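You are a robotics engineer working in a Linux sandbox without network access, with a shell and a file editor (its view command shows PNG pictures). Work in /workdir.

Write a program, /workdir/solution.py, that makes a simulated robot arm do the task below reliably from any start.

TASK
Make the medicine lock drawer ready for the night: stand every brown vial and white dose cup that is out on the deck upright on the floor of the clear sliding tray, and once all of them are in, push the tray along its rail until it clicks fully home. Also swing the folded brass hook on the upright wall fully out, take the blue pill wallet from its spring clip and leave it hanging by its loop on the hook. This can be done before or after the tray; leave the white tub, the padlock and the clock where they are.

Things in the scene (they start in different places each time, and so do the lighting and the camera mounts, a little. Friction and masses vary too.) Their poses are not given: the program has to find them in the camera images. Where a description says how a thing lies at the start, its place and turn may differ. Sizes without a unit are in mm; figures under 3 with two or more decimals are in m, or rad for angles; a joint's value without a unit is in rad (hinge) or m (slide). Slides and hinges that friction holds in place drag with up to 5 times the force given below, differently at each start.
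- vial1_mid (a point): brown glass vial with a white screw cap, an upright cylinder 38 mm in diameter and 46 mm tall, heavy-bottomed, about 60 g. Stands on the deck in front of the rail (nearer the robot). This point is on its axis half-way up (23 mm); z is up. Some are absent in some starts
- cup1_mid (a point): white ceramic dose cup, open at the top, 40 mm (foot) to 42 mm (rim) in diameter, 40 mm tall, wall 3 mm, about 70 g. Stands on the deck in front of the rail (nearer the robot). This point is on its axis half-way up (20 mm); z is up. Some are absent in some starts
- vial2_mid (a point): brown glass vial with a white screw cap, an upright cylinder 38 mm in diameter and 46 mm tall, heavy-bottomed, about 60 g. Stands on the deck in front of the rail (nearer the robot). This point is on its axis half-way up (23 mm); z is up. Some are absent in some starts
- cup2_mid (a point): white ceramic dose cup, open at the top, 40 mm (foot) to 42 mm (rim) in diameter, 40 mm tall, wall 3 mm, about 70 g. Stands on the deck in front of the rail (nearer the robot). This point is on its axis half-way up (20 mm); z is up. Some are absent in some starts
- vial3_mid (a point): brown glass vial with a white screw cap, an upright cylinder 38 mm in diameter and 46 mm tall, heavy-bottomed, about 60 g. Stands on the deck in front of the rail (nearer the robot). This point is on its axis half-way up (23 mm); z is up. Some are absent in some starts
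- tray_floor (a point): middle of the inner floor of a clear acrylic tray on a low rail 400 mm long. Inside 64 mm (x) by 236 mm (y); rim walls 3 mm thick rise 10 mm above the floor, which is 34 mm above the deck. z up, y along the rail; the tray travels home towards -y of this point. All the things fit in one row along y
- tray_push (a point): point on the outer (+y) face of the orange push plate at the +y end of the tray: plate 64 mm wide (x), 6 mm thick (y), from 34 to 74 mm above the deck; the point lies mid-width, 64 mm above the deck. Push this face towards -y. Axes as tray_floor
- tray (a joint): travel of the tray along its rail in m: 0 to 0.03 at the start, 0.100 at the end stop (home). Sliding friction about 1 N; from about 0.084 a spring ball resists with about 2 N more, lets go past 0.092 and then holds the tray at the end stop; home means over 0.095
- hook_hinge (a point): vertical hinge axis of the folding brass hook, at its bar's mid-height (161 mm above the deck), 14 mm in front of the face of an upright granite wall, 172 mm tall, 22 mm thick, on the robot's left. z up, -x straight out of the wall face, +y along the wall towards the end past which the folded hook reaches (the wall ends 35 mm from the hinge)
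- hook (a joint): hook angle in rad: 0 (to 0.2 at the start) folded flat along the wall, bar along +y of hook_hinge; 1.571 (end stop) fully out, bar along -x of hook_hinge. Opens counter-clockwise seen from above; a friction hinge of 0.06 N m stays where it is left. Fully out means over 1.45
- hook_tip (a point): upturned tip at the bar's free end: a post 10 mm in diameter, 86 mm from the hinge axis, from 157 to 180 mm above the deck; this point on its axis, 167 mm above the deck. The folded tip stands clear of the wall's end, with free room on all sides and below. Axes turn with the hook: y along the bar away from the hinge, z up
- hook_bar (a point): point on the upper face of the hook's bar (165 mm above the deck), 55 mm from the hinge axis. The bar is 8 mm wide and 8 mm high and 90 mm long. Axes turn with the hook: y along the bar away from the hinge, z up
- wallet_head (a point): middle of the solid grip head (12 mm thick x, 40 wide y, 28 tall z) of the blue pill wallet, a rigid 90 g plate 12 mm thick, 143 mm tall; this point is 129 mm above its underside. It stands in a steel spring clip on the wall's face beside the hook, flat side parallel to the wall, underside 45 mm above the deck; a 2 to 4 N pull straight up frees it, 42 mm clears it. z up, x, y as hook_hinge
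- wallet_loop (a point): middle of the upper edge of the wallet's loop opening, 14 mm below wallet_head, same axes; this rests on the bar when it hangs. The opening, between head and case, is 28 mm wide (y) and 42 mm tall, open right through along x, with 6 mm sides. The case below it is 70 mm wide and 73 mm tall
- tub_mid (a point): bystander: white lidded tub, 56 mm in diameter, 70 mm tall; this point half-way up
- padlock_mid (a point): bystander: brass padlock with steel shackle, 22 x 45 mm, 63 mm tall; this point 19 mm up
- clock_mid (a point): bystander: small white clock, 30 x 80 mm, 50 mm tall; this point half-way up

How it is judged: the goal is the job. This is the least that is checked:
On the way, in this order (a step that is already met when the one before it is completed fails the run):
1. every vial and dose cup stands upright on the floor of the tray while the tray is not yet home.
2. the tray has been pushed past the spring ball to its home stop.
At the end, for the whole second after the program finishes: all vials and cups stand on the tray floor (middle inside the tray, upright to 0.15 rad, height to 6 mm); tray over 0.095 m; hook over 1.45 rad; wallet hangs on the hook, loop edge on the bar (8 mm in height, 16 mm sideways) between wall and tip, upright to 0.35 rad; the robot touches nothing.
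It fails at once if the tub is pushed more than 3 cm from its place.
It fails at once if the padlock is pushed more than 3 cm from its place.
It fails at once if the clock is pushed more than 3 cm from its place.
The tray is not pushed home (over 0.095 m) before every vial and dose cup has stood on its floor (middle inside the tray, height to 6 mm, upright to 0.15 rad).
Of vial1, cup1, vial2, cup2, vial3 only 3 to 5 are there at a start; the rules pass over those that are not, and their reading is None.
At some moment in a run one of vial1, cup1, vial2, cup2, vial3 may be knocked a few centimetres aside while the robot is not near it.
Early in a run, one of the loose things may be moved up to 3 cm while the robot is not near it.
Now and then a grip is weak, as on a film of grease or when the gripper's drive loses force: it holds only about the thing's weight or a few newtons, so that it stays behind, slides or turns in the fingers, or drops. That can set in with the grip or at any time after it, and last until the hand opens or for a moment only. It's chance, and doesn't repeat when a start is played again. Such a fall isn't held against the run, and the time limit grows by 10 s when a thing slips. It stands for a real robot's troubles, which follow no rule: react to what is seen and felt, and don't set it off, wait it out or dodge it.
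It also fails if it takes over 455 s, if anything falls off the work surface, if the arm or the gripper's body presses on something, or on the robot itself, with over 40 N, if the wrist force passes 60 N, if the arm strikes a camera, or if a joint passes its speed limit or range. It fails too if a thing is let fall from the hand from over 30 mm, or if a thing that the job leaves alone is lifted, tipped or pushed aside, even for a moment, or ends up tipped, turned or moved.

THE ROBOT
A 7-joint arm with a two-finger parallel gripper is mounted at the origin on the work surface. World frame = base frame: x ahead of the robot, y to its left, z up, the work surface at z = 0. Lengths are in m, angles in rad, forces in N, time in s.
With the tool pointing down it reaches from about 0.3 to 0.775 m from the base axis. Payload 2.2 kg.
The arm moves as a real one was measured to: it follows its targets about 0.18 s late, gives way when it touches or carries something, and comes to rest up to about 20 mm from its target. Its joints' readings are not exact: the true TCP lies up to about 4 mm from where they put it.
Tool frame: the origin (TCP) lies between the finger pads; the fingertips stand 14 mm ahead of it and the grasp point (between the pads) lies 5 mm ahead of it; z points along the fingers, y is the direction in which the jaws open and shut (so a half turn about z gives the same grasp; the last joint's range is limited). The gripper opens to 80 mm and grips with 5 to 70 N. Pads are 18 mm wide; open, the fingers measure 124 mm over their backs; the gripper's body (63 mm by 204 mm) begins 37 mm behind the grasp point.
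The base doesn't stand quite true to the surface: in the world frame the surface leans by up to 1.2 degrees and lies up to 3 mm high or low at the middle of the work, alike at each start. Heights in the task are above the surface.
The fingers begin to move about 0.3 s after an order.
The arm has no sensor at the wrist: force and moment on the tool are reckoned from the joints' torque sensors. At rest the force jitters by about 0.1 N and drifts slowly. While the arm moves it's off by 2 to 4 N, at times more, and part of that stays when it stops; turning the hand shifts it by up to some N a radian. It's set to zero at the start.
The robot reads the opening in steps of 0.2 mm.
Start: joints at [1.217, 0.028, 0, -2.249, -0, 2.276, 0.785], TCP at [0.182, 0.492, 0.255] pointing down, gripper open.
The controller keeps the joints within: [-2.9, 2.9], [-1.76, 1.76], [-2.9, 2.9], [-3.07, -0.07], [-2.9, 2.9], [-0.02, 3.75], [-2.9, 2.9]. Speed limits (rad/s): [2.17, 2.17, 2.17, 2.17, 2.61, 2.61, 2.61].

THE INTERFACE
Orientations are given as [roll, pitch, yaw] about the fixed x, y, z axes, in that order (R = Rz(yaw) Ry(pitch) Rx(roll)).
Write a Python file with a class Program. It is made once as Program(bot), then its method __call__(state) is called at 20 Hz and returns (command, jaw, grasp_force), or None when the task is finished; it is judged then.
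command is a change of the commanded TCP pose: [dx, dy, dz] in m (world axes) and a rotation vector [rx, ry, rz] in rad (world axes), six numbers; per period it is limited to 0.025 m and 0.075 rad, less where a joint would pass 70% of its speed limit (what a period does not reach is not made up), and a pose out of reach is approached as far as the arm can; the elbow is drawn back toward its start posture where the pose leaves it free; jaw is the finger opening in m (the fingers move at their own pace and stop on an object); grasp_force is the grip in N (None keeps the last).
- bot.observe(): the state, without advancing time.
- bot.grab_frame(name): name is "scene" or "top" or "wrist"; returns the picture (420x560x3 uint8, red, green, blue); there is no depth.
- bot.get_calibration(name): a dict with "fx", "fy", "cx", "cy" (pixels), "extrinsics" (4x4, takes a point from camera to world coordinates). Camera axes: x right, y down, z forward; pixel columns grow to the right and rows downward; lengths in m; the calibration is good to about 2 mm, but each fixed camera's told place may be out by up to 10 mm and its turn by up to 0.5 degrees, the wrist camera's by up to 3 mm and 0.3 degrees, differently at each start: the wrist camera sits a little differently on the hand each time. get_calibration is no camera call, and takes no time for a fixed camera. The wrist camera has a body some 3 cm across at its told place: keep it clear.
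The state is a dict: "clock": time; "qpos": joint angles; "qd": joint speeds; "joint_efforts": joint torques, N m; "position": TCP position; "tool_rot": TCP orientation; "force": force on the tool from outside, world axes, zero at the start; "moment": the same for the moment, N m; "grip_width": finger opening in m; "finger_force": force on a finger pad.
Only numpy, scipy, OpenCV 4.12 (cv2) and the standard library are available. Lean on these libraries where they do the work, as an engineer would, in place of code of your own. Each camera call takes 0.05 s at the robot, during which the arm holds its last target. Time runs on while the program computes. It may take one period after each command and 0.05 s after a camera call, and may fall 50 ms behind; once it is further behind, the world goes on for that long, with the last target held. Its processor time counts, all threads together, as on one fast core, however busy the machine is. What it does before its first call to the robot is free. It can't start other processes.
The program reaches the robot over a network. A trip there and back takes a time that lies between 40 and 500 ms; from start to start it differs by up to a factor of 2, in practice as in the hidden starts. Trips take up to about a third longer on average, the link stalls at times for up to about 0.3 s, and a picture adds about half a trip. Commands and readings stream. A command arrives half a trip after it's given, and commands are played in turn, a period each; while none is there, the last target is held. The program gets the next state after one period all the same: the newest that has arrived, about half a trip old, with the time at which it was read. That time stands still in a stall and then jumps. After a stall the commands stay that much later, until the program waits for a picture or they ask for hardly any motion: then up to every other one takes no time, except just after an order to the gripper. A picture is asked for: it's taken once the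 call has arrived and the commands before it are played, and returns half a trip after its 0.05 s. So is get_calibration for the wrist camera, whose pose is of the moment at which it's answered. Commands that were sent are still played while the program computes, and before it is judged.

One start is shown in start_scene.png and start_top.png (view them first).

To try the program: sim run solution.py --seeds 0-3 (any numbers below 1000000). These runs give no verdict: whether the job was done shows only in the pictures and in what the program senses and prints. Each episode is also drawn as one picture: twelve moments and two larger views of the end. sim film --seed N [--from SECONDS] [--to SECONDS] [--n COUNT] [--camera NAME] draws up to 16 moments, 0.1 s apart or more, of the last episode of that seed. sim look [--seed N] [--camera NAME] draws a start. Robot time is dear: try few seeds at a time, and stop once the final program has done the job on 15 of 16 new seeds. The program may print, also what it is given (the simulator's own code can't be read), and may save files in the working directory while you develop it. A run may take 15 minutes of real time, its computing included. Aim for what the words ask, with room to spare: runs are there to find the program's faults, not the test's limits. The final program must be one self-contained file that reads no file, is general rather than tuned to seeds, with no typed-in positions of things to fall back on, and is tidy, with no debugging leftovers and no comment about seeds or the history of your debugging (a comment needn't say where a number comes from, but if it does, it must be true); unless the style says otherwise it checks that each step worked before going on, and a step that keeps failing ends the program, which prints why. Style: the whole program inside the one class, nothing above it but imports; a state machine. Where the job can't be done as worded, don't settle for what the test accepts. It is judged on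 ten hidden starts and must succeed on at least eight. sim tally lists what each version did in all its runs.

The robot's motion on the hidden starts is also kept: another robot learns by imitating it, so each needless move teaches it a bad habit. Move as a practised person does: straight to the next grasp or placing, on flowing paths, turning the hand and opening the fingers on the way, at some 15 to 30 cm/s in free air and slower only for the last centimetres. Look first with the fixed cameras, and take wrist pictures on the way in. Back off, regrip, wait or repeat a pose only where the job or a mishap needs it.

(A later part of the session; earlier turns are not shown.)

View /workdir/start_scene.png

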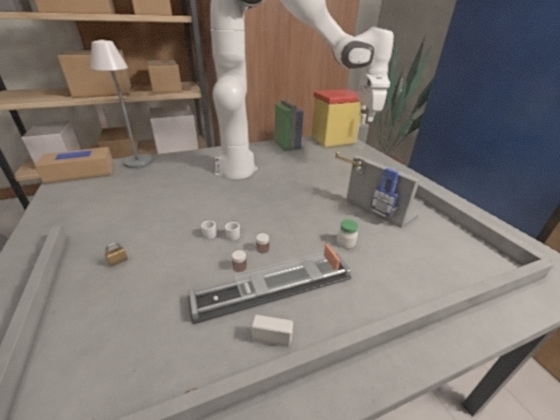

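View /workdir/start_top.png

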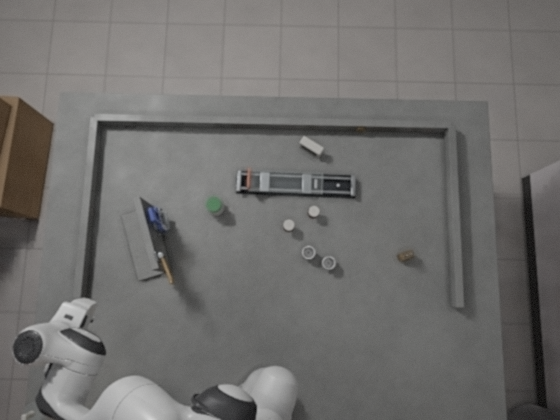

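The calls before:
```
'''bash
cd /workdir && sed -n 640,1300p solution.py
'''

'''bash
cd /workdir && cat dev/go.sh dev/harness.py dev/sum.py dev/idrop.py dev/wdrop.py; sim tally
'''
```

```text
        return False

    def hold(self, name, point, weight, grasp_state, approach_state):
        """Notes what the fingers hold, where its `point` is in the hand, and how to take it again."""
        tcp, rot = self.pose()
        self.held = SimpleNamespace(
            name=name, point=rot.inv().apply(point - tcp) * [1, 0, 1], downwards=self.UP, weight=weight,
            width=self.now["grip_width"], taken_at=tcp, taken_rot=rot,
            grasp_state=grasp_state, approach_state=approach_state)

    def set_down(self, tcp):
        yield from self.go(tcp + 0.012 * self.UP, speed=0.7 * self.FAST, lead=0.3)
        yield from self.go(tcp - 0.002 * self.UP, speed=self.GENTLE)
        yield from self.arrive()
        yield from self.release()

    def thread(self, radius, rot):
        """Moves the loop along the bar and down onto it; lets go if it has got there."""
        lifted = self.loop_to_tcp(radius, self.LOOP_LIFT, rot)
        seat = lifted - self.LOOP_LIFT * self.UP
        yield from self.go(lifted, speed=self.SLOW, lead=0.25)
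        yield from self.go(seat - 0.004 * self.UP, speed=self.SLOW / 2)
        yield from self.arrive()
        if np.linalg.norm(self.pose()[0] - seat) > 0.013:
            yield from self.go(lifted, speed=self.SLOW)
            return False
        yield from self.release()
        return True

    def release(self):
        """Opens the fingers; they have let go by the time the next move takes effect."""
        self.held, self.jaw = None, self.OPEN
        yield from self.wait(0.4)

    def wait(self, seconds):
        for _ in range(round(seconds / self.DT)):
            yield

    def arrive(self):
        """Waits until the readings show that the arm has finished its move."""
        still, clock = 0, self.now["clock"]
        for tick in range(50):
            yield
            if self.now["clock"] > clock:
                clock = self.now["clock"]
                speed = np.linalg.norm(self.kinematics(self.now["qpos"])[2][:3] @ self.now["qd"])
                still = still + 1 if speed < 0.012 else 0
                near = np.linalg.norm(self.now["position"] - self.goal) < 0.007
                if still >= 1 and near or still >= 2 and tick >= 12:
                    return

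    def look(self):
        """A wrist picture at the end of a move."""
        while self.legs:
            yield
        yield from self.wait(0.3)
        image = self.bot.grab_frame("wrist")
        self.now = self.bot.observe()
        self.rebase()
        tcp, rot = self.pose()
        if self.held:
            yield  # the grip is checked before the picture is used
        return SimpleNamespace(image=image, lens=self.lens, rot=rot.as_matrix() @ self.mount[:3, :3],
                               eye=tcp + rot.apply(self.mount[:3, 3]))

    # -------------------------------------------------------------- arm control

    def pose(self):
        return np.array(self.now["position"]), Rotation.from_euler("xyz", self.now["tool_rot"])

    def progress(self, leg):
        """The share of a leg that is done: a smooth start, a steady speed, a smooth stop."""
        ramp = min(self.RAMP, leg.duration / 2)
        edge = max(min(leg.time, leg.duration - leg.time), 0.0)
        phase = min(edge / ramp, 1.0)
        share = (ramp * (phase ** 3 - phase ** 4 / 2) + max(edge - ramp, 0.0)) / (leg.duration - ramp)
        return share if leg.time < leg.duration / 2 else 1 - share

    def reference(self):
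        """The pose that the hand should have now."""
        position, rot = self.goal, self.goal_rot
        for leg in reversed(self.legs):
            share = self.progress(leg)
            knots = np.linspace(0, 1, len(leg.path))
            position = position + [np.interp(share, knots, axis) for axis in leg.path.T]
            rot = Rotation.from_rotvec((1 - share) * leg.spin) * Rotation.from_rotvec((1 - share) * leg.tilt) * rot
        return position, rot

    def kinematics(self, joints):
        """The TCP's position, orientation and Jacobian."""
        pose, axes, origins = np.eye(4), [], []
        for (a, d, alpha), angle in zip(self.LINKS, joints):
            ca, sa, c, s = np.cos(alpha), np.sin(alpha), np.cos(angle), np.sin(angle)
            pose = pose @ [[c, -s, 0, a], [s * ca, c * ca, -sa, -sa * d], [s * sa, c * sa, ca, ca * d], [0, 0, 0, 1]]
            axes.append(pose[:3, 2])
            origins.append(pose[:3, 3])
        tcp = pose[:3, 3] + self.TOOL_LENGTH * pose[:3, 2]
        rot = Rotation.from_matrix(pose[:3, :3]) * Rotation.from_euler("z", -np.pi / 4)
        return tcp, rot, np.hstack([np.cross(axes, tcp - np.array(origins)), axes]).T

    def compliance(self, jacobian):
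        """The matrix that takes joint torques to the tool's deflection."""
        return jacobian @ np.linalg.inv(jacobian.T @ self.TOOL_STIFFNESS @ jacobian + self.JOINT_STIFFNESS)

    def load_torque(self, jacobian):
        return self.sag + jacobian[2] * (self.held.weight if self.held else 0.0)

    def spring_torque(self):
        """The joint torques with which the arm pulls towards its target, and the Jacobian."""
        tcp, rot, jacobian = self.kinematics(self.now["qpos"])
        stretch = np.r_[self.sent - tcp, (self.sent_rot * rot.inv()).as_rotvec()]
        return jacobian.T @ np.linalg.solve(self.compliance(jacobian) @ jacobian.T, stretch), jacobian

    def push_force(self, direction):
        """The force with which the resting arm presses along a direction."""
        torque, jacobian = self.spring_torque()
        torque = torque - self.load_torque(jacobian) - self.FRICTION * self.drag
        return np.linalg.lstsq(jacobian.T, torque, rcond=None)[0][:3] @ direction

    def rebase(self):
        """Lets the next move start from where the resting arm really is."""
        torque, jacobian = self.spring_torque()
        torque = torque - self.load_torque(jacobian)
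        self.drag = np.clip(torque / self.FRICTION, -1, 1)
        self.sag = self.sag + torque - self.FRICTION * self.drag
        self.goal, self.goal_rot = self.pose()
        self.joints = np.array(self.now["qpos"])
        self.legs = []

    def servo(self):
        """This period's command: the reference, led by what friction and sag take away."""
        for leg in self.legs:
            leg.time += self.DT
        self.legs = [leg for leg in self.legs if leg.time < leg.duration]
        position, rot = self.reference()
        tcp, tool, jacobian = self.kinematics(self.joints)
        inverse = np.linalg.pinv(jacobian)
        step = inverse @ np.r_[position - tcp, (rot * tool.inv()).as_rotvec()]
        elbow = (np.eye(7) - inverse @ jacobian) @ (self.now["qpos"] - self.joints)
        self.joints = self.joints + step + 0.05 * elbow
        self.drag = np.clip(self.drag + np.clip(step / 0.003, -0.5, 0.5), -1, 1)
        if self.legs:
            self.sag += 0.03 * (self.SAG - self.sag)
        lead = self.compliance(jacobian) @ (self.FRICTION * self.drag + self.load_torque(jacobian))
        turn = Rotation.from_rotvec(lead[3:]) * rot * self.sent_rot.inv()
        command = np.r_[position + lead[:3] - self.sent, turn.as_rotvec()]
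        command /= max(1.0, np.linalg.norm(command[:3]) / 0.023, np.linalg.norm(command[3:]) / 0.07,
                       np.max(abs(inverse @ command) / self.JOINT_SPEEDS) / (0.6 * self.DT))
        self.sent, self.sent_rot = self.sent + command[:3], Rotation.from_rotvec(command[3:]) * self.sent_rot
        return command

    # ----------------------------------------------------------------- cameras

    def fixed_view(self, name):
        lens = self.bot.get_calibration(name)
        pose = np.array(lens["extrinsics"])
        return SimpleNamespace(image=self.bot.grab_frame(name), lens=lens, rot=pose[:3, :3], eye=pose[:3, 3])

    def calibrate_wrist(self):
        """The camera's pose on the hand, corrected by where it sees the open finger pads."""
        self.lens = lens = self.bot.get_calibration("wrist")
        grey = cv2.cvtColor(self.bot.grab_frame("wrist"), cv2.COLOR_RGB2GRAY).astype(float)
        tcp, rot = self.pose()
        tool = np.eye(4)
        tool[:3, :3], tool[:3, 3] = rot.as_matrix(), tcp
        self.mount = np.linalg.inv(tool) @ lens["extrinsics"]

        def first_dark(profile):
            fall = -ndimage.gaussian_filter1d(profile, 1.0, order=1)
            index = np.argmax(fall > 0.6 * fall.max())
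            return index + np.argmax(fall[index:index + 3])

        row = 335 + np.mean([first_dark(grey[335:385, left:left + 20].mean(1)) for left in (135, 512)])
        band = grey[int(row) + 32:int(row) + 42].mean(0)
        left, right = 205 - first_dark(band[205:155:-1]), 465 + first_dark(band[465:515])
        depth = lens["fx"] * self.now["grip_width"] / (right - left)
        pads = depth * np.array([((left + right) / 2 - lens["cx"]) / lens["fx"], (row - lens["cy"]) / lens["fy"], 1])
        if np.linalg.norm(self.PADS_IN_CAMERA - pads) < 0.007:
            self.mount[:3, 3] += self.mount[:3, :3] @ (self.PADS_IN_CAMERA - pads)

    @staticmethod
    def project(view, points):
        seen = np.einsum("...i,ij->...j", points - view.eye, view.rot)
        lens = view.lens
        return seen[..., :2] / seen[..., 2:] * [lens["fx"], lens["fy"]] + [lens["cx"], lens["cy"]]

    def sample(self, view, image, points):
        """The image at a 2-D array of world points; NaN outside the picture."""
        pixels = self.project(view, points).astype(np.float32)
        return cv2.remap(image, pixels, None, cv2.INTER_LINEAR, borderValue=(np.nan,) * 3)

    @staticmethod
    def grid(middle, half_x, half_y, step):
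        """Level world points round a middle."""
        x, y = np.meshgrid(np.arange(-half_x, half_x, step), np.arange(-half_y, half_y, step), indexing="ij")
        return np.stack([x, y, 0 * x], -1) + middle

    @staticmethod
    def brightness(view):
        return np.log(cv2.cvtColor(view.image, cv2.COLOR_RGB2GRAY).astype(np.float32) + 10)

    @staticmethod
    def colour(view, name):
        """How strongly each pixel has a colour, taking the picture's median as grey."""
        image = cv2.GaussianBlur(view.image.astype(np.float32), (0, 0), 0.8)
        image /= np.median(image[::6, ::6], axis=(0, 1))
        red, green, blue = cv2.split(image / (image.sum(2, keepdims=True) + 0.2))
        if name == "orange":
            return np.minimum(red - green, 4 * (red - 2 * green + blue))
        if name == "brass":
            return np.minimum(np.minimum(red - blue, 2 * (green - blue)), 4 * (green - blue) - 1.5 * (red - green))
        if name == "brown":
            return np.minimum(red - green, 0.20 - 2 * abs(green - blue))
        if name == "blue":
            return 0.6 * (blue - np.maximum(red, green))
        return green - np.maximum(red, blue)

    # ------------------------------------------------------------- top picture

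    def peak(self, view, image, points, size):
        """The point of a grid at which the image, averaged over a box, is largest."""
        level = cv2.blur(np.nan_to_num(self.sample(view, image, points)), size)
        index = np.unravel_index(level.argmax(), level.shape)
        return points[index], level[index]

    def find_tray(self, view):
        """The tray's frame: origin on the deck under the plate, home towards -y."""
        orange = self.colour(view, "orange")
        plate, strength = self.peak(view, orange, self.grid([0.6, 0, 0.06], 0.22, 0.45, 0.002), (3, 29))
        if strength < 0.025:
            return None
        grey = self.brightness(view)
        tray = SimpleNamespace(origin=plate * [1, 1, 0], turn=0.0)
        strip = self.grid([0, -0.17, 0.025], 0.05, 0.15, 0.002)

        def rail(turn):
            tray.turn = turn
            return self.sample(view, grey, self.world(tray, strip))

        # The rail's rods and edges are sharpest when averaged along their own direction.
        turns = np.arange(-0.3, 0.3, 0.005)
        sharpness = [np.square(np.diff(rail(turn).mean(1))).sum() for turn in turns]
        tray.turn = turns[ndimage.gaussian_filter1d(sharpness, 2).argmax()]
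        spot = cv2.GaussianBlur(grey, (0, 0), 1.0) - cv2.GaussianBlur(grey, (0, 0), 2.5)
        track = self.grid([0, -0.296, 0.015], 0.010, 0.030, 0.001)
        ball, _ = self.peak(view, spot, self.world(tray, track), (3, 3))
        tray.to_go = np.clip(-self.local(tray, ball)[1] - self.BALL_AT_HOME, 0.07, 0.10)
        return tray

    def find_wall(self, view):
        """The wall's frame, with its origin on the deck under the hinge."""
        blue = self.colour(view, "blue")
        wallet, strength = self.peak(view, blue, self.grid([0.52, 0.3, 0.165], 0.28, 0.25, 0.002), (11, 15))
        points = self.grid(np.r_[wallet[:2] - [0.15, 0], 0.163], 0.11, 0.16, 0.002)
        brass = np.nan_to_num(self.sample(view, self.colour(view, "brass"), points))
        labels, count = ndimage.label(brass > 0.4 * brass.max())
        if strength < 0.025 or brass.max() < 0.04:
            return None
        bar = points[labels == 1 + np.argmax(ndimage.sum(brass, labels, range(1, count + 1)))][:, :2]
        middle = bar.mean(0)
        along = np.linalg.svd(bar - middle, full_matrices=False)[2][0]
        along *= np.sign(along @ (middle - wallet[:2]))
        hinge = middle - 0.050 * along
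        turn = np.arctan2(*(wallet[:2] - hinge)[::-1]) - np.arctan2(*self.CLIP_FROM_HINGE[1::-1])
        turn %= 2 * np.pi
        self.hook_angle = np.clip(np.arctan2(-along[0], along[1]) - turn, 0, 0.2)
        return SimpleNamespace(origin=np.r_[hinge, 0], turn=turn)

    def find_bystanders(self, view):
        """The padlock and the tub, as obstacles."""
        found = []
        points = self.grid([0.55, 0, 0.04], 0.25, 0.58, 0.003)
        beside_wall = self.local(self.wall, points)[..., 0] > -0.06
        for name, radius, top in (("brass", 0.028, 0.063), ("green", 0.032, 0.070)):
            level = cv2.blur(np.nan_to_num(self.sample(view, self.colour(view, name), points)), (11, 11))
            level[beside_wall] = 0
            if level.max() > 0.03:
                found.append([*points[np.unravel_index(level.argmax(), level.shape)][:2], radius, top])
        return found

    def clear_of_bystanders(self, points):
        return np.all([np.hypot(points[..., 0] - x, points[..., 1] - y) > radius + 0.008
                       for x, y, radius, _ in self.bystanders], axis=0)

    def find_items(self, view):
        """The vials and cups on the deck: bright discs and rings in front of the rail."""
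        points = self.grid([0.47, 0, 0.043], 0.25, 0.56, 0.002)
        grey = np.nan_to_num(self.sample(view, self.brightness(view), points))
        inside, cap, rim, outside = (self.around(grey, radius, 16) for radius in (5.5, 7, 9.5, 13.5))
        disc = np.sort(np.minimum(cap, inside) - outside, axis=0)[:6].mean(0)
        ring = np.sort(rim - (inside + outside) / 2, axis=0)[:10].mean(0)
        ring = 2 * np.minimum(ring, 1.5 * (rim - outside).mean(0))
< truncated lines 293-341 >
...(vial if cup.score > 0.92 else cup).clear = False
                tops += [top for top in (cup, vial) if top.score > 0.54]
        return tops

    def fit_top(self, view, field, middle, name):
        """Fits the circles of an item's top to the edges; scores the share of them that shows.

        Their apparent size gives the height, unless they show only faintly.
        """
        kind = self.KINDS[name]
        sight = (middle - view.eye) / (middle - view.eye)[2]
        top = start = middle + sight * (kind.height - 0.043)
        angles = np.arange(48) * 2 * np.pi / 48
        rays = np.c_[np.cos(angles), np.sin(angles), 0 * angles]
        outline, normals = [], []
        for radius, drop in kind.circles:
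            shown = rays[(rays @ (view.eye - top) > radius) | (drop == 0)]  # lower ones show only their near side
            outline.append(radius * shown - drop * self.UP)
            normals.append(shown)
        outline, normals = np.vstack(outline), np.vstack(normals)
        along = self.project(view, top + outline + 1e-4 * np.cross(self.UP, normals)) - self.project(view, top + outline)
        expected = np.exp(-2j * np.arctan2(along[:, 0], -along[:, 1]))
        x, y, z = np.mgrid[-2:3, -2:3, -2:3].reshape(3, -1, 1)
        for step, rise in ((0.001, 0.003), (0.0005, 0.0015), (0.0002, 0.0007)):
            trials = top + step * (x * [1, 0, 0] + y * [0, 1, 0]) + rise * z * sight
            edges = np.nan_to_num(self.sample(view, field, trials[:, None] + outline)) @ [1, 1j] * expected
            fit = np.maximum(3 * edges.real - 2 * abs(edges), 0)
            best = fit.mean(1).argmax()
            top = trials[best]
        shown = np.mean(fit[best, outline[:, 2] == 0] > 0.3)
        if shown < 0.85:
            top = top + sight * (start - top)[2]
        return SimpleNamespace(kind=name, foot=top - kind.height * self.UP, clear=shown >= 0.85, score=shown)

    @staticmethod
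    def match(items, tops, reach, faint_reach=0.015):
        """Gives each item the nearest top of its kind; returns the items that got one.

        A faint top is believed only close to where the item is expected.
        """
        pairs = [(not top.clear, np.linalg.norm((item.foot - top.foot)[:2]), item, top)
                 for item in items for top in tops if item.kind == top.kind]
        seen = []
        for faint, distance, item, top in sorted(pairs, key=lambda pair: pair[1] + 0.03 * pair[0]):
            taken = any(np.linalg.norm((other.foot - top.foot)[:2]) < 0.030 for other in seen)
            if distance < (faint_reach if faint else reach) and item not in seen and not taken:
                item.foot = top.foot
                seen.append(item)
        return seen

    def find_row(self, view):
        tops = self.find_tops(view, self.world(self.tray, [0, -0.12, self.TRAY_FLOOR]), 0.06, 0.15)
        return [top for top in tops if self.in_tray(top.foot)]

    def update_row(self, view):
        """Measures the loaded items; returns those that are seen standing in the tray."""
        return self.match(self.loaded, self.find_row(view), 0.03)

    def find_lying(self, view, middle, reach):
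        """The present item on its side near a place: its middle and the yaw of its top end, or None.

        From above, a vial's body is a brown square and a cup a bright one.
        """
        item, step = self.item, 0.002
        grey = self.brightness(view)
        level = 4 * self.colour(view, "brown") if item.kind == "vial" else (grey - np.median(grey)).clip(0)
        for other in self.items + self.loaded:
            if other is not item:
                outline = self.project(view, other.foot + self.post(0, 0, 0.021, (0, self.KINDS[other.kind].height)))
                cv2.fillConvexPoly(level, cv2.convexHull(np.rint(outline).astype(np.int32)), 0)
        level[self.FINGER_ROW:] = 0
        square = self.grid([0, 0, 0], reach, reach, step)
        best, found = 0.20, None
        for floor, turn in itertools.product((0.0, self.TRAY_FLOOR), np.arange(0, np.pi / 2, np.pi / 24)):
            points = self.turned(square, turn) + [*middle[:2], self.tray.origin[2] + floor + 0.02]
            flat = np.nan_to_num(self.sample(view, level, points))
            sides = []
            for axis, sign in itertools.product((0, 1), (-1, 1)):
                strip = cv2.blur(flat, (14, 3) if axis == 0 else (3, 14))
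                sides.append(np.roll(strip, 7 * sign, axis) - np.roll(strip, 13 * sign, axis))
            x, y, _ = np.moveaxis(self.local(self.tray, points), -1, 0)
            possible = (abs(x) < 0.035) & (y > -0.32) & (y < -0.015) if floor else x < -0.045
            score = np.minimum(2 * np.min(sides, axis=0), np.mean(sides, axis=0))
            score *= possible & self.clear_of_bystanders(points)
            if score.max() > best:
                best, found = score.max(), points[np.unravel_index(score.argmax(), score.shape)]
        if found is None:
            return None

        # The square's edges give its turn; the cap, or the shading round the side, gives the axis.
        patch = self.grid(found, 0.032, 0.032, 0.0008)
        slope = np.nan_to_num(np.gradient(cv2.GaussianBlur(self.sample(view, level, patch), (0, 0), 1.5)))
        slope = slope[0] + 1j * slope[1]
        turn = np.angle((slope ** 4 / (abs(slope) ** 2 + 1e-12)).sum()) / 4

        def likeness(yaw):
            if item.kind == "vial":
                cap = self.turned(self.grid([0.024, 0, 0], 0.004, 0.012, 0.001), yaw)
                return np.nan_to_num(self.sample(view, grey, found + cap)).mean()
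            side = self.sample(view, grey, found + self.turned(self.grid([0, 0, 0], 0.010, 0.018, 0.001), yaw))
            return -np.nan_to_num(side.std(axis=0)).mean()

        yaw = max(turn + np.arange(4) * np.pi / 2, key=likeness)
        self.last_lying = best
        return SimpleNamespace(middle=found + self.turned([0.005 * (item.kind == "vial"), 0, 0], yaw), yaw=yaw)

    def sees_cup_mouth(self, view):
        """Whether the lying cup in the fingers has its open end towards the camera."""
        tcp, rot = self.pose()
        upright = (Rotation.from_euler("y", -np.pi / 2) * rot.inv()).as_matrix()
        eye = upright @ (view.eye - tcp - rot.apply(self.held.point)) + 0.02 * self.UP
        view = SimpleNamespace(image=view.image, lens=view.lens, rot=upright @ view.rot, eye=eye)
        return any(top.kind == "cup" and top.score > 0.66 for top in self.find_tops(view, np.zeros(3), 0.04, 0.04))

    @staticmethod
    def box(x, y, z):
        return np.array(list(itertools.product(x, y, z)), float)

    @staticmethod
    def post(x, y, radius, heights):
        angles = np.arange(12) * np.pi / 6
        return np.vstack([np.c_[x + radius * np.cos(angles), y + radius * np.sin(angles), np.full(12, z)]
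                          for z in heights])

    def fit_outline(self, view, colour, shape, guess, spread, cover=None):
        """Fits a shape of convex parts to the outline of a coloured patch.

        `shape` takes parameters, the first two being world x and y, to the parts' corners;
        `cover` does the same for a part in front. `spread` says how sure the guess is.
        Returns the parameters, or None if the shape and the patch do not agree.
        """
        def hull(corners):
            return cv2.convexHull(self.project(view, corners).astype(np.float32))[:, 0]

        def distance(corners, pixels):
            polygon = hull(corners)
            sides = np.concatenate([polygon[1:], polygon[:1]]) - polygon
            normals = sides[:, ::-1] * [1, -1] / (np.hypot(*sides.T)[:, None] + 1e-9)
            return (pixels @ normals.T - (polygon * normals).sum(1)).max(1)

        def errors(params, pixels):
            outside = np.min([distance(part, pixels) for part in shape(params)], axis=0)
            if cover:
                outside = np.maximum(outside, -distance(cover(params), pixels))
            return outside + 0.5

        guess, spread = np.array(guess, float), np.array(spread, float)
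        mask = self.patch(view, colour)

        # Slide the drawn shape over the patch for a start within reach of the fit.
        drawn = np.zeros_like(mask)
        for part in shape(guess):
            cv2.fillConvexPoly(drawn, np.rint(hull(part)).astype(np.int32), 1)
        middle = shape(guess)[0].mean(0)
        per_metre = (self.project(view, middle + 0.001 * np.eye(3)[:2]) - self.project(view, middle)).T / 0.001
        reach = int(spread[0] * np.abs(per_metre).max()) + 1
        seen, drawn = (cv2.resize(image.astype(np.float32), None, fx=1 / 3, fy=1 / 3, interpolation=cv2.INTER_AREA)
                       for image in (mask, drawn))
        drawn -= 0.4 * cv2.dilate(drawn, np.ones((7, 7), np.uint8))
        overlap = cv2.matchTemplate(np.pad(seen, reach), drawn, cv2.TM_CCORR)
        params = guess.copy()
        params[:2] += np.linalg.solve(per_metre, 3.0 * (np.array(cv2.minMaxLoc(overlap)[3]) - reach))

        edge = np.argwhere(mask > cv2.erode(mask, cv2.getStructuringElement(cv2.MORPH_CROSS, (3, 3))))[:, ::-1]
        edge = edge[abs(errors(params, edge)) < 25]
        if len(edge) < 60:
            return None
        edge = edge[::len(edge) // 250 + 1]

        # Reweighted least squares, ever less tolerant of the false edges that glare makes.
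        for scale in (10, 10, 6, 6, 4, 3, 2, 2, 1.5, 1.5):
            error = errors(params, edge)
            slope = np.array([errors(params + nudge, edge) - error for nudge in np.diag(0.02 * spread)]).T / 0.02
            weight = 0.5 / scale / (1 + (error / scale) ** 2)
            system = np.vstack([slope * weight[:, None], np.eye(len(guess))])
            params -= spread * np.linalg.lstsq(system, np.r_[error * weight, (params - guess) / spread], rcond=None)[0]
        error = errors(params, edge)
        self.last_fit = (shape(params), np.mean(abs(error) < 2.5) + round(100 * np.mean(error > 4)))
        return params if np.mean(abs(error) < 2.5) > 0.3 and np.mean(error > 4) < 0.2 else None

    def patch(self, view, colour):
        """The pixels of a colour, cut off where it has fallen to half."""
        level = self.colour(view, colour)
        mask = level > np.maximum(0.45 * cv2.dilate(level, np.ones((5, 5), np.uint8)), 0.07)
        return cv2.morphologyEx(mask.astype(np.uint8), cv2.MORPH_OPEN, np.ones((3, 3), np.uint8))

    def placed(self, parts, params):
        """Parts turned about z by params[3] and moved to params[:3]."""
        return [self.turned(part, params[3]) + params[:3] for part in parts]

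    def measure_plate(self, view):
        """Sets the tray's origin, and takes out the turn by which the hand's reading is off."""
        plate = [self.box((-0.032, 0.032), (-0.003, 0.003), (0.034, 0.074))]
        fit = self.fit_outline(view, "orange", lambda p: self.placed(plate, p),
                               [*self.tray.origin, self.tray.turn], [0.012, 0.012, 0.006, 0.04])
        if fit is None:
            return False
        tcp, _ = self.pose()
        twist = np.clip(self.tray.turn - fit[3], -0.05, 0.05)
        self.tray.origin = tcp + self.turned(fit[:3] - tcp, twist)
        self.mount[:3] = Rotation.from_euler("z", -twist).as_matrix() @ self.mount[:3]
        return True

    def fit_hook(self, view, spread):
        """The hinge's foot and the bar's direction, or None."""
        hook = [self.box((-0.004, 0.004), (0.0, 0.090), (0.157, 0.165)),
                np.vstack([self.post(0, self.TIP_RADIUS, 0.005, (0.157, 0.180)),
                           self.post(0, self.TIP_RADIUS, 0.003, (0.183,))])]
        cap = [self.post(0, 0, 0.0078, (0.167, 0.174))]
        return self.fit_outline(view, "brass", lambda p: self.placed(hook, p),
                                [*self.wall.origin, self.wall.turn + self.hook_angle], spread,
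                                cover=lambda p: self.placed(cap, p)[0])

    def fit_wallet(self, view, head, turn, spread):
        """The wallet head's position, its turn about z and its swing, or None."""
        wallet = [self.box((-0.0057, 0.0057), (-0.020, 0.020), (-0.014, 0.0137)),
                  self.box((-0.004, 0.004), (-0.020, -0.014), (-0.056, -0.014)),
                  self.box((-0.004, 0.004), (0.014, 0.020), (-0.056, -0.014)),
                  self.box((-0.0057, 0.0057), (-0.0348, 0.0348), (-0.1287, -0.0563))]

        def shape(params):
            swing = Rotation.from_euler("yx", params[4:]).as_matrix()
            return self.placed([part @ swing.T for part in wallet], params)

        return self.fit_outline(view, "blue", shape, [*head, turn, 0, 0], spread)

    def measure_wall(self, view):
        """The wall's frame and the hook's angle, from the hook and the wallet in its clip."""
        hook = self.fit_hook(view, [0.012, 0.012, 0.001, 0.2])
        if hook is None:
            return False
        self.wall.origin = hook[:3]
        self.hook_angle = hook[3] - self.wall.turn
        wallet = self.fit_wallet(view, self.world(self.wall, self.CLIP_FROM_HINGE), self.wall.turn,
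                                 [0.008, 0.008, 0.003, 0.06, 0.003, 0.003])
        if wallet is None:
            return False
        self.wallet = wallet[:3]
        turn = np.arctan2(*(wallet[:2] - hook[:2])[::-1]) - np.arctan2(*self.CLIP_FROM_HINGE[1::-1])
        self.wall.turn = turn % (2 * np.pi)
        self.hook_angle = hook[3] - self.wall.turn
        return True

    def measure_held_wallet(self, view):
        """How the wallet sits in the fingers, and where the hook's tip is from here."""
        tcp, rot = self.pose()
        hook = self.fit_hook(view, [0.004, 0.004, 0.001, 0.02])
        wallet = self.fit_wallet(view, tcp + rot.apply(self.held.point), self.wall.turn,
                                 [0.003, 0.003, 0.008, 0.03, 0.1, 0.05])
        if hook is None or wallet is None:
            return False
        self.wall.origin, self.hook_angle = hook[:3], hook[3] - self.wall.turn
        downwards = self.turned(Rotation.from_euler("yx", wallet[4:]).apply(-self.UP), wallet[3])
        self.held.point, self.held.downwards = rot.inv().apply([wallet[:3] - tcp, downwards])
        return True

    def sees_wallet_hanging(self, view):
        """Measures the hook's angle; tells whether the wallet hangs upright on its bar."""
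        hook = self.fit_hook(view, [0.005, 0.005, 0.001, 0.1])
        if hook is None:
            return False
        self.hook_angle = hook[3] - self.wall.turn
        bar = SimpleNamespace(origin=hook[:3], turn=hook[3])
        height = self.BAR_TOP + self.HEAD_TO_LOOP
        wallet = self.fit_wallet(view, self.world(bar, [0, 0.05, height]), bar.turn - np.pi / 2,
                                 [0.012, 0.012, 0.006, 0.2, 0.1, 0.1])
        if wallet is None:
            return False
        x, y, z = self.local(bar, wallet[:3])
        return abs(x) < 0.014 and 0.012 < y < 0.08 and abs(z - height) < 0.008 and np.hypot(*wallet[4:]) < 0.3
```

```text
#!/bin/bash
# usage: go.sh seeds [extra harness]
cd /workdir; cat solution.py dev/harness.py $2 > dev/rec.py
python3 -m py_compile dev/rec.py || exit 1
sim run dev/rec.py --seeds $1 > /tmp/out.txt 2>&1
python3 - <<'P'
import re,os
t=open('/tmp/out.txt').read()
for s,n in re.findall(r'seed (\d+):.*?(data/run_\d+.pkl)',t,re.S):
    if os.path.exists(n): os.rename(n,'data/r%s.pkl'%s)
P
cat /tmp/out.txt >> data/all.txt

import pickle, time
Base = Program
class Program(Base):
    def __init__(s, bot):
        s.log=[]; s.views=[]; s.fits=[]; s.now=None; s.name='data/run_%d.pkl'%(time.time()*1e6%1e12)
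        np.set_printoptions(precision=4,suppress=True,linewidth=200)
        super().__init__(bot); print(s.name)
    def enter(s,name):
        if s.now is not None:
            tcp,_=s.pose(); print('%.1f'%s.now['clock'],name,'err',np.round((tcp-s.goal)*1e3,1),'w %.1f'%(s.now['grip_width']*1e3),'F',np.round(s.now['force'],1))
        super().enter(name)
    def look(s):
        while s.legs: yield
        g=s.goal.copy()
        v=yield from super().look()
        print('     look err',np.round((s.goal-g)*1e3,1))
        s.views.append((s.state,v,dict(s.now),pickle.dumps((s.tray,s.wall,s.items,s.loaded,s.item,s.held,s.hook_angle,s.wallet)))); return v
    def fixed_view(s,n):
        v=super().fixed_view(n); s.views.append((n,v,dict(s.now),None)); return v
    def find_tops(s,*a,**k):
        r=super().find_tops(*a,**k); print('     tops',[(t.kind,np.round(t.foot*1e3,1).tolist()) for t in r if t.clear]); return r
    def fit_outline(s,view,mask,shape,guess,*a,**k):
        s.last_fit=([],0); r=super().fit_outline(view,mask,shape,guess,*a,**k)
        print('     fit',r,'d',None if r is None else r-np.array(guess),'%.2f'%s.last_fit[1]); s.fits.append((len(s.views)-1,s.last_fit[0])); return r
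    def find_lying(s,*a):
        r=super().find_lying(*a); print('     lying',r,getattr(s,'last_lying',0)); return r
    def push_force(s,d):
        r=super().push_force(d); print('     push %.1f'%r,s.now['force'],'to_go',s.tray.to_go,s.local(s.tray,s.pose()[0])); return r
    def __call__(s,st):
        if s.held:
            if s.held is not getattr(s,'hh',None): s.hh=s.held; s.t0=st['clock']; s.dip=False
            if st['finger_force']<20 and not s.dip: s.dip=True; print('     DIP',s.held.name,s.state,'%.1fs after grip'%(st['clock']-s.t0),'f %.1f w %.1f'%(st['finger_force'],st['grip_width']*1e3))
        try: r=super().__call__(st)
        except Exception:
            import traceback; print(traceback.format_exc()); r=None
        s.log.append((st,s.state,s.reference()[0],s.sent,s.sent_rot.as_rotvec(),s.jaw,s.drag.copy(),s.reference()[1].as_rotvec()))
        if r is None:
            for n in ('top','scene'): s.fixed_view(n)
            pickle.dump((s.log,s.views,s.fits),open(s.name,'wb'))
        return r
import re,sys
t=open(sys.argv[1] if len(sys.argv)>1 else '/tmp/out.txt').read()
for l in t.splitlines():
    if re.search(r'^seed \d+:|peaks|Trying|Giving|Done|Error|File|push |fit None|lying|more lines|INJ|DIP',l): print(l[:190].replace('(forces smoothed over 0.04 s; joint_speed as a share of its limit)',''))

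Rec=Program
class Program(Rec):
    opening=0; done=(); where=[0.075,0.055,0.065,0.09,0.2]
    def push_tray(s):
        print('INJ all loaded'); yield
    def __call__(s,st):
        r=super().__call__(st)
        if r is None: return r
        if s.held and s.state=='carry_item' and s.item not in s.done:
            p=s.reference()[0]
            if abs(s.local(s.tray,p)[0])<s.where[len(s.done)] and p[2]>.11: s.done+=(s.item,); s.opening=3; print('INJ drop',s.item.kind)
        if s.opening: s.opening-=1; return r[0],0.05,r[2]
        return r

Rec=Program
class Program(Rec):
    opening=0; dropped=False
    def next_job(s):
        s.mode=int(abs(s.wall.origin[0])*1e4)%4; s.mode={43:0,48:1,49:2}.get(int(s.wall.origin[0]*100),s.mode); print('INJ mode',s.mode)
        s.bystanders=s.bystanders; s.items=[]; s.tray.origin[2]=-.002
        return 'approach_hook'
    def __call__(s,st):
        r=super().__call__(st)
        if r is None: return r
        if s.held and not s.dropped:
            x,y,z=s.local(s.wall,s.reference()[0])
            if [x<-.015, x<-.07, y>-.05, y>-.002][s.mode]: s.dropped=True; s.opening=3
        if s.opening: s.opening-=1; return r[0],0.052,r[2]
        return r
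versions 1-1: 1 runs
version 2, dev/probe0.py: 11 runs, on seeds 1-11; peak wrist force 0 N, highest fall 0 mm, largest shift of a thing to be left alone 0 mm
version 3, dev/probe1.py: 1 runs, on seeds 0; peak wrist force 2 N, highest fall 0 mm, largest shift of a thing to be left alone 0 mm
version 4, dev/rec.py: 1 runs, on seeds 0; peak wrist force 4 N, highest fall 0 mm, largest shift of a thing to be left alone 0 mm
version 5, dev/rec.py: 1 runs, on seeds 0; peak wrist force 22 N, highest fall 0 mm, largest shift of a thing to be left alone 0 mm
version 6, dev/rec.py: 2 runs, on seeds 0-1; peak wrist force 15 N, highest fall 0 mm, largest shift of a thing to be left alone 0 mm
version 7, dev/rec.py: 2 runs, on seeds 2-3; peak wrist force 0 N, highest fall 0 mm, largest shift of a thing to be left alone 0 mm
version 8, dev/rec.py: 2 runs, on seeds 2-3; peak wrist force 34 N, highest fall 60 mm, largest shift of a thing to be left alone 0 mm
version 9, dev/rec.py: 4 runs, on seeds 4-7; peak wrist force 14 N, highest fall 0 mm, largest shift of a thing to be left alone 0 mm
version 10, dev/rec.py: 4 runs, on seeds 4-7; peak wrist force 19 N, highest fall 0 mm, largest shift of a thing to be left alone 0 mm
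version 11, dev/rec.py: 4 runs, on seeds 8-11; peak wrist force 14 N, highest fall 68 mm, largest shift of a thing to be left alone 0 mm
version 12, dev/rec.py: 4 runs, on seeds 2-5; peak wrist force 33 N, highest fall 79 mm, largest shift of a thing to be left alone 0 mm
version 13, dev/rec.py: 8 runs, on seeds 12-19; peak wrist force 24 N, highest fall 0 mm, largest shift of a thing to be left alone 0 mm
The program as it stands hasn't run.
```

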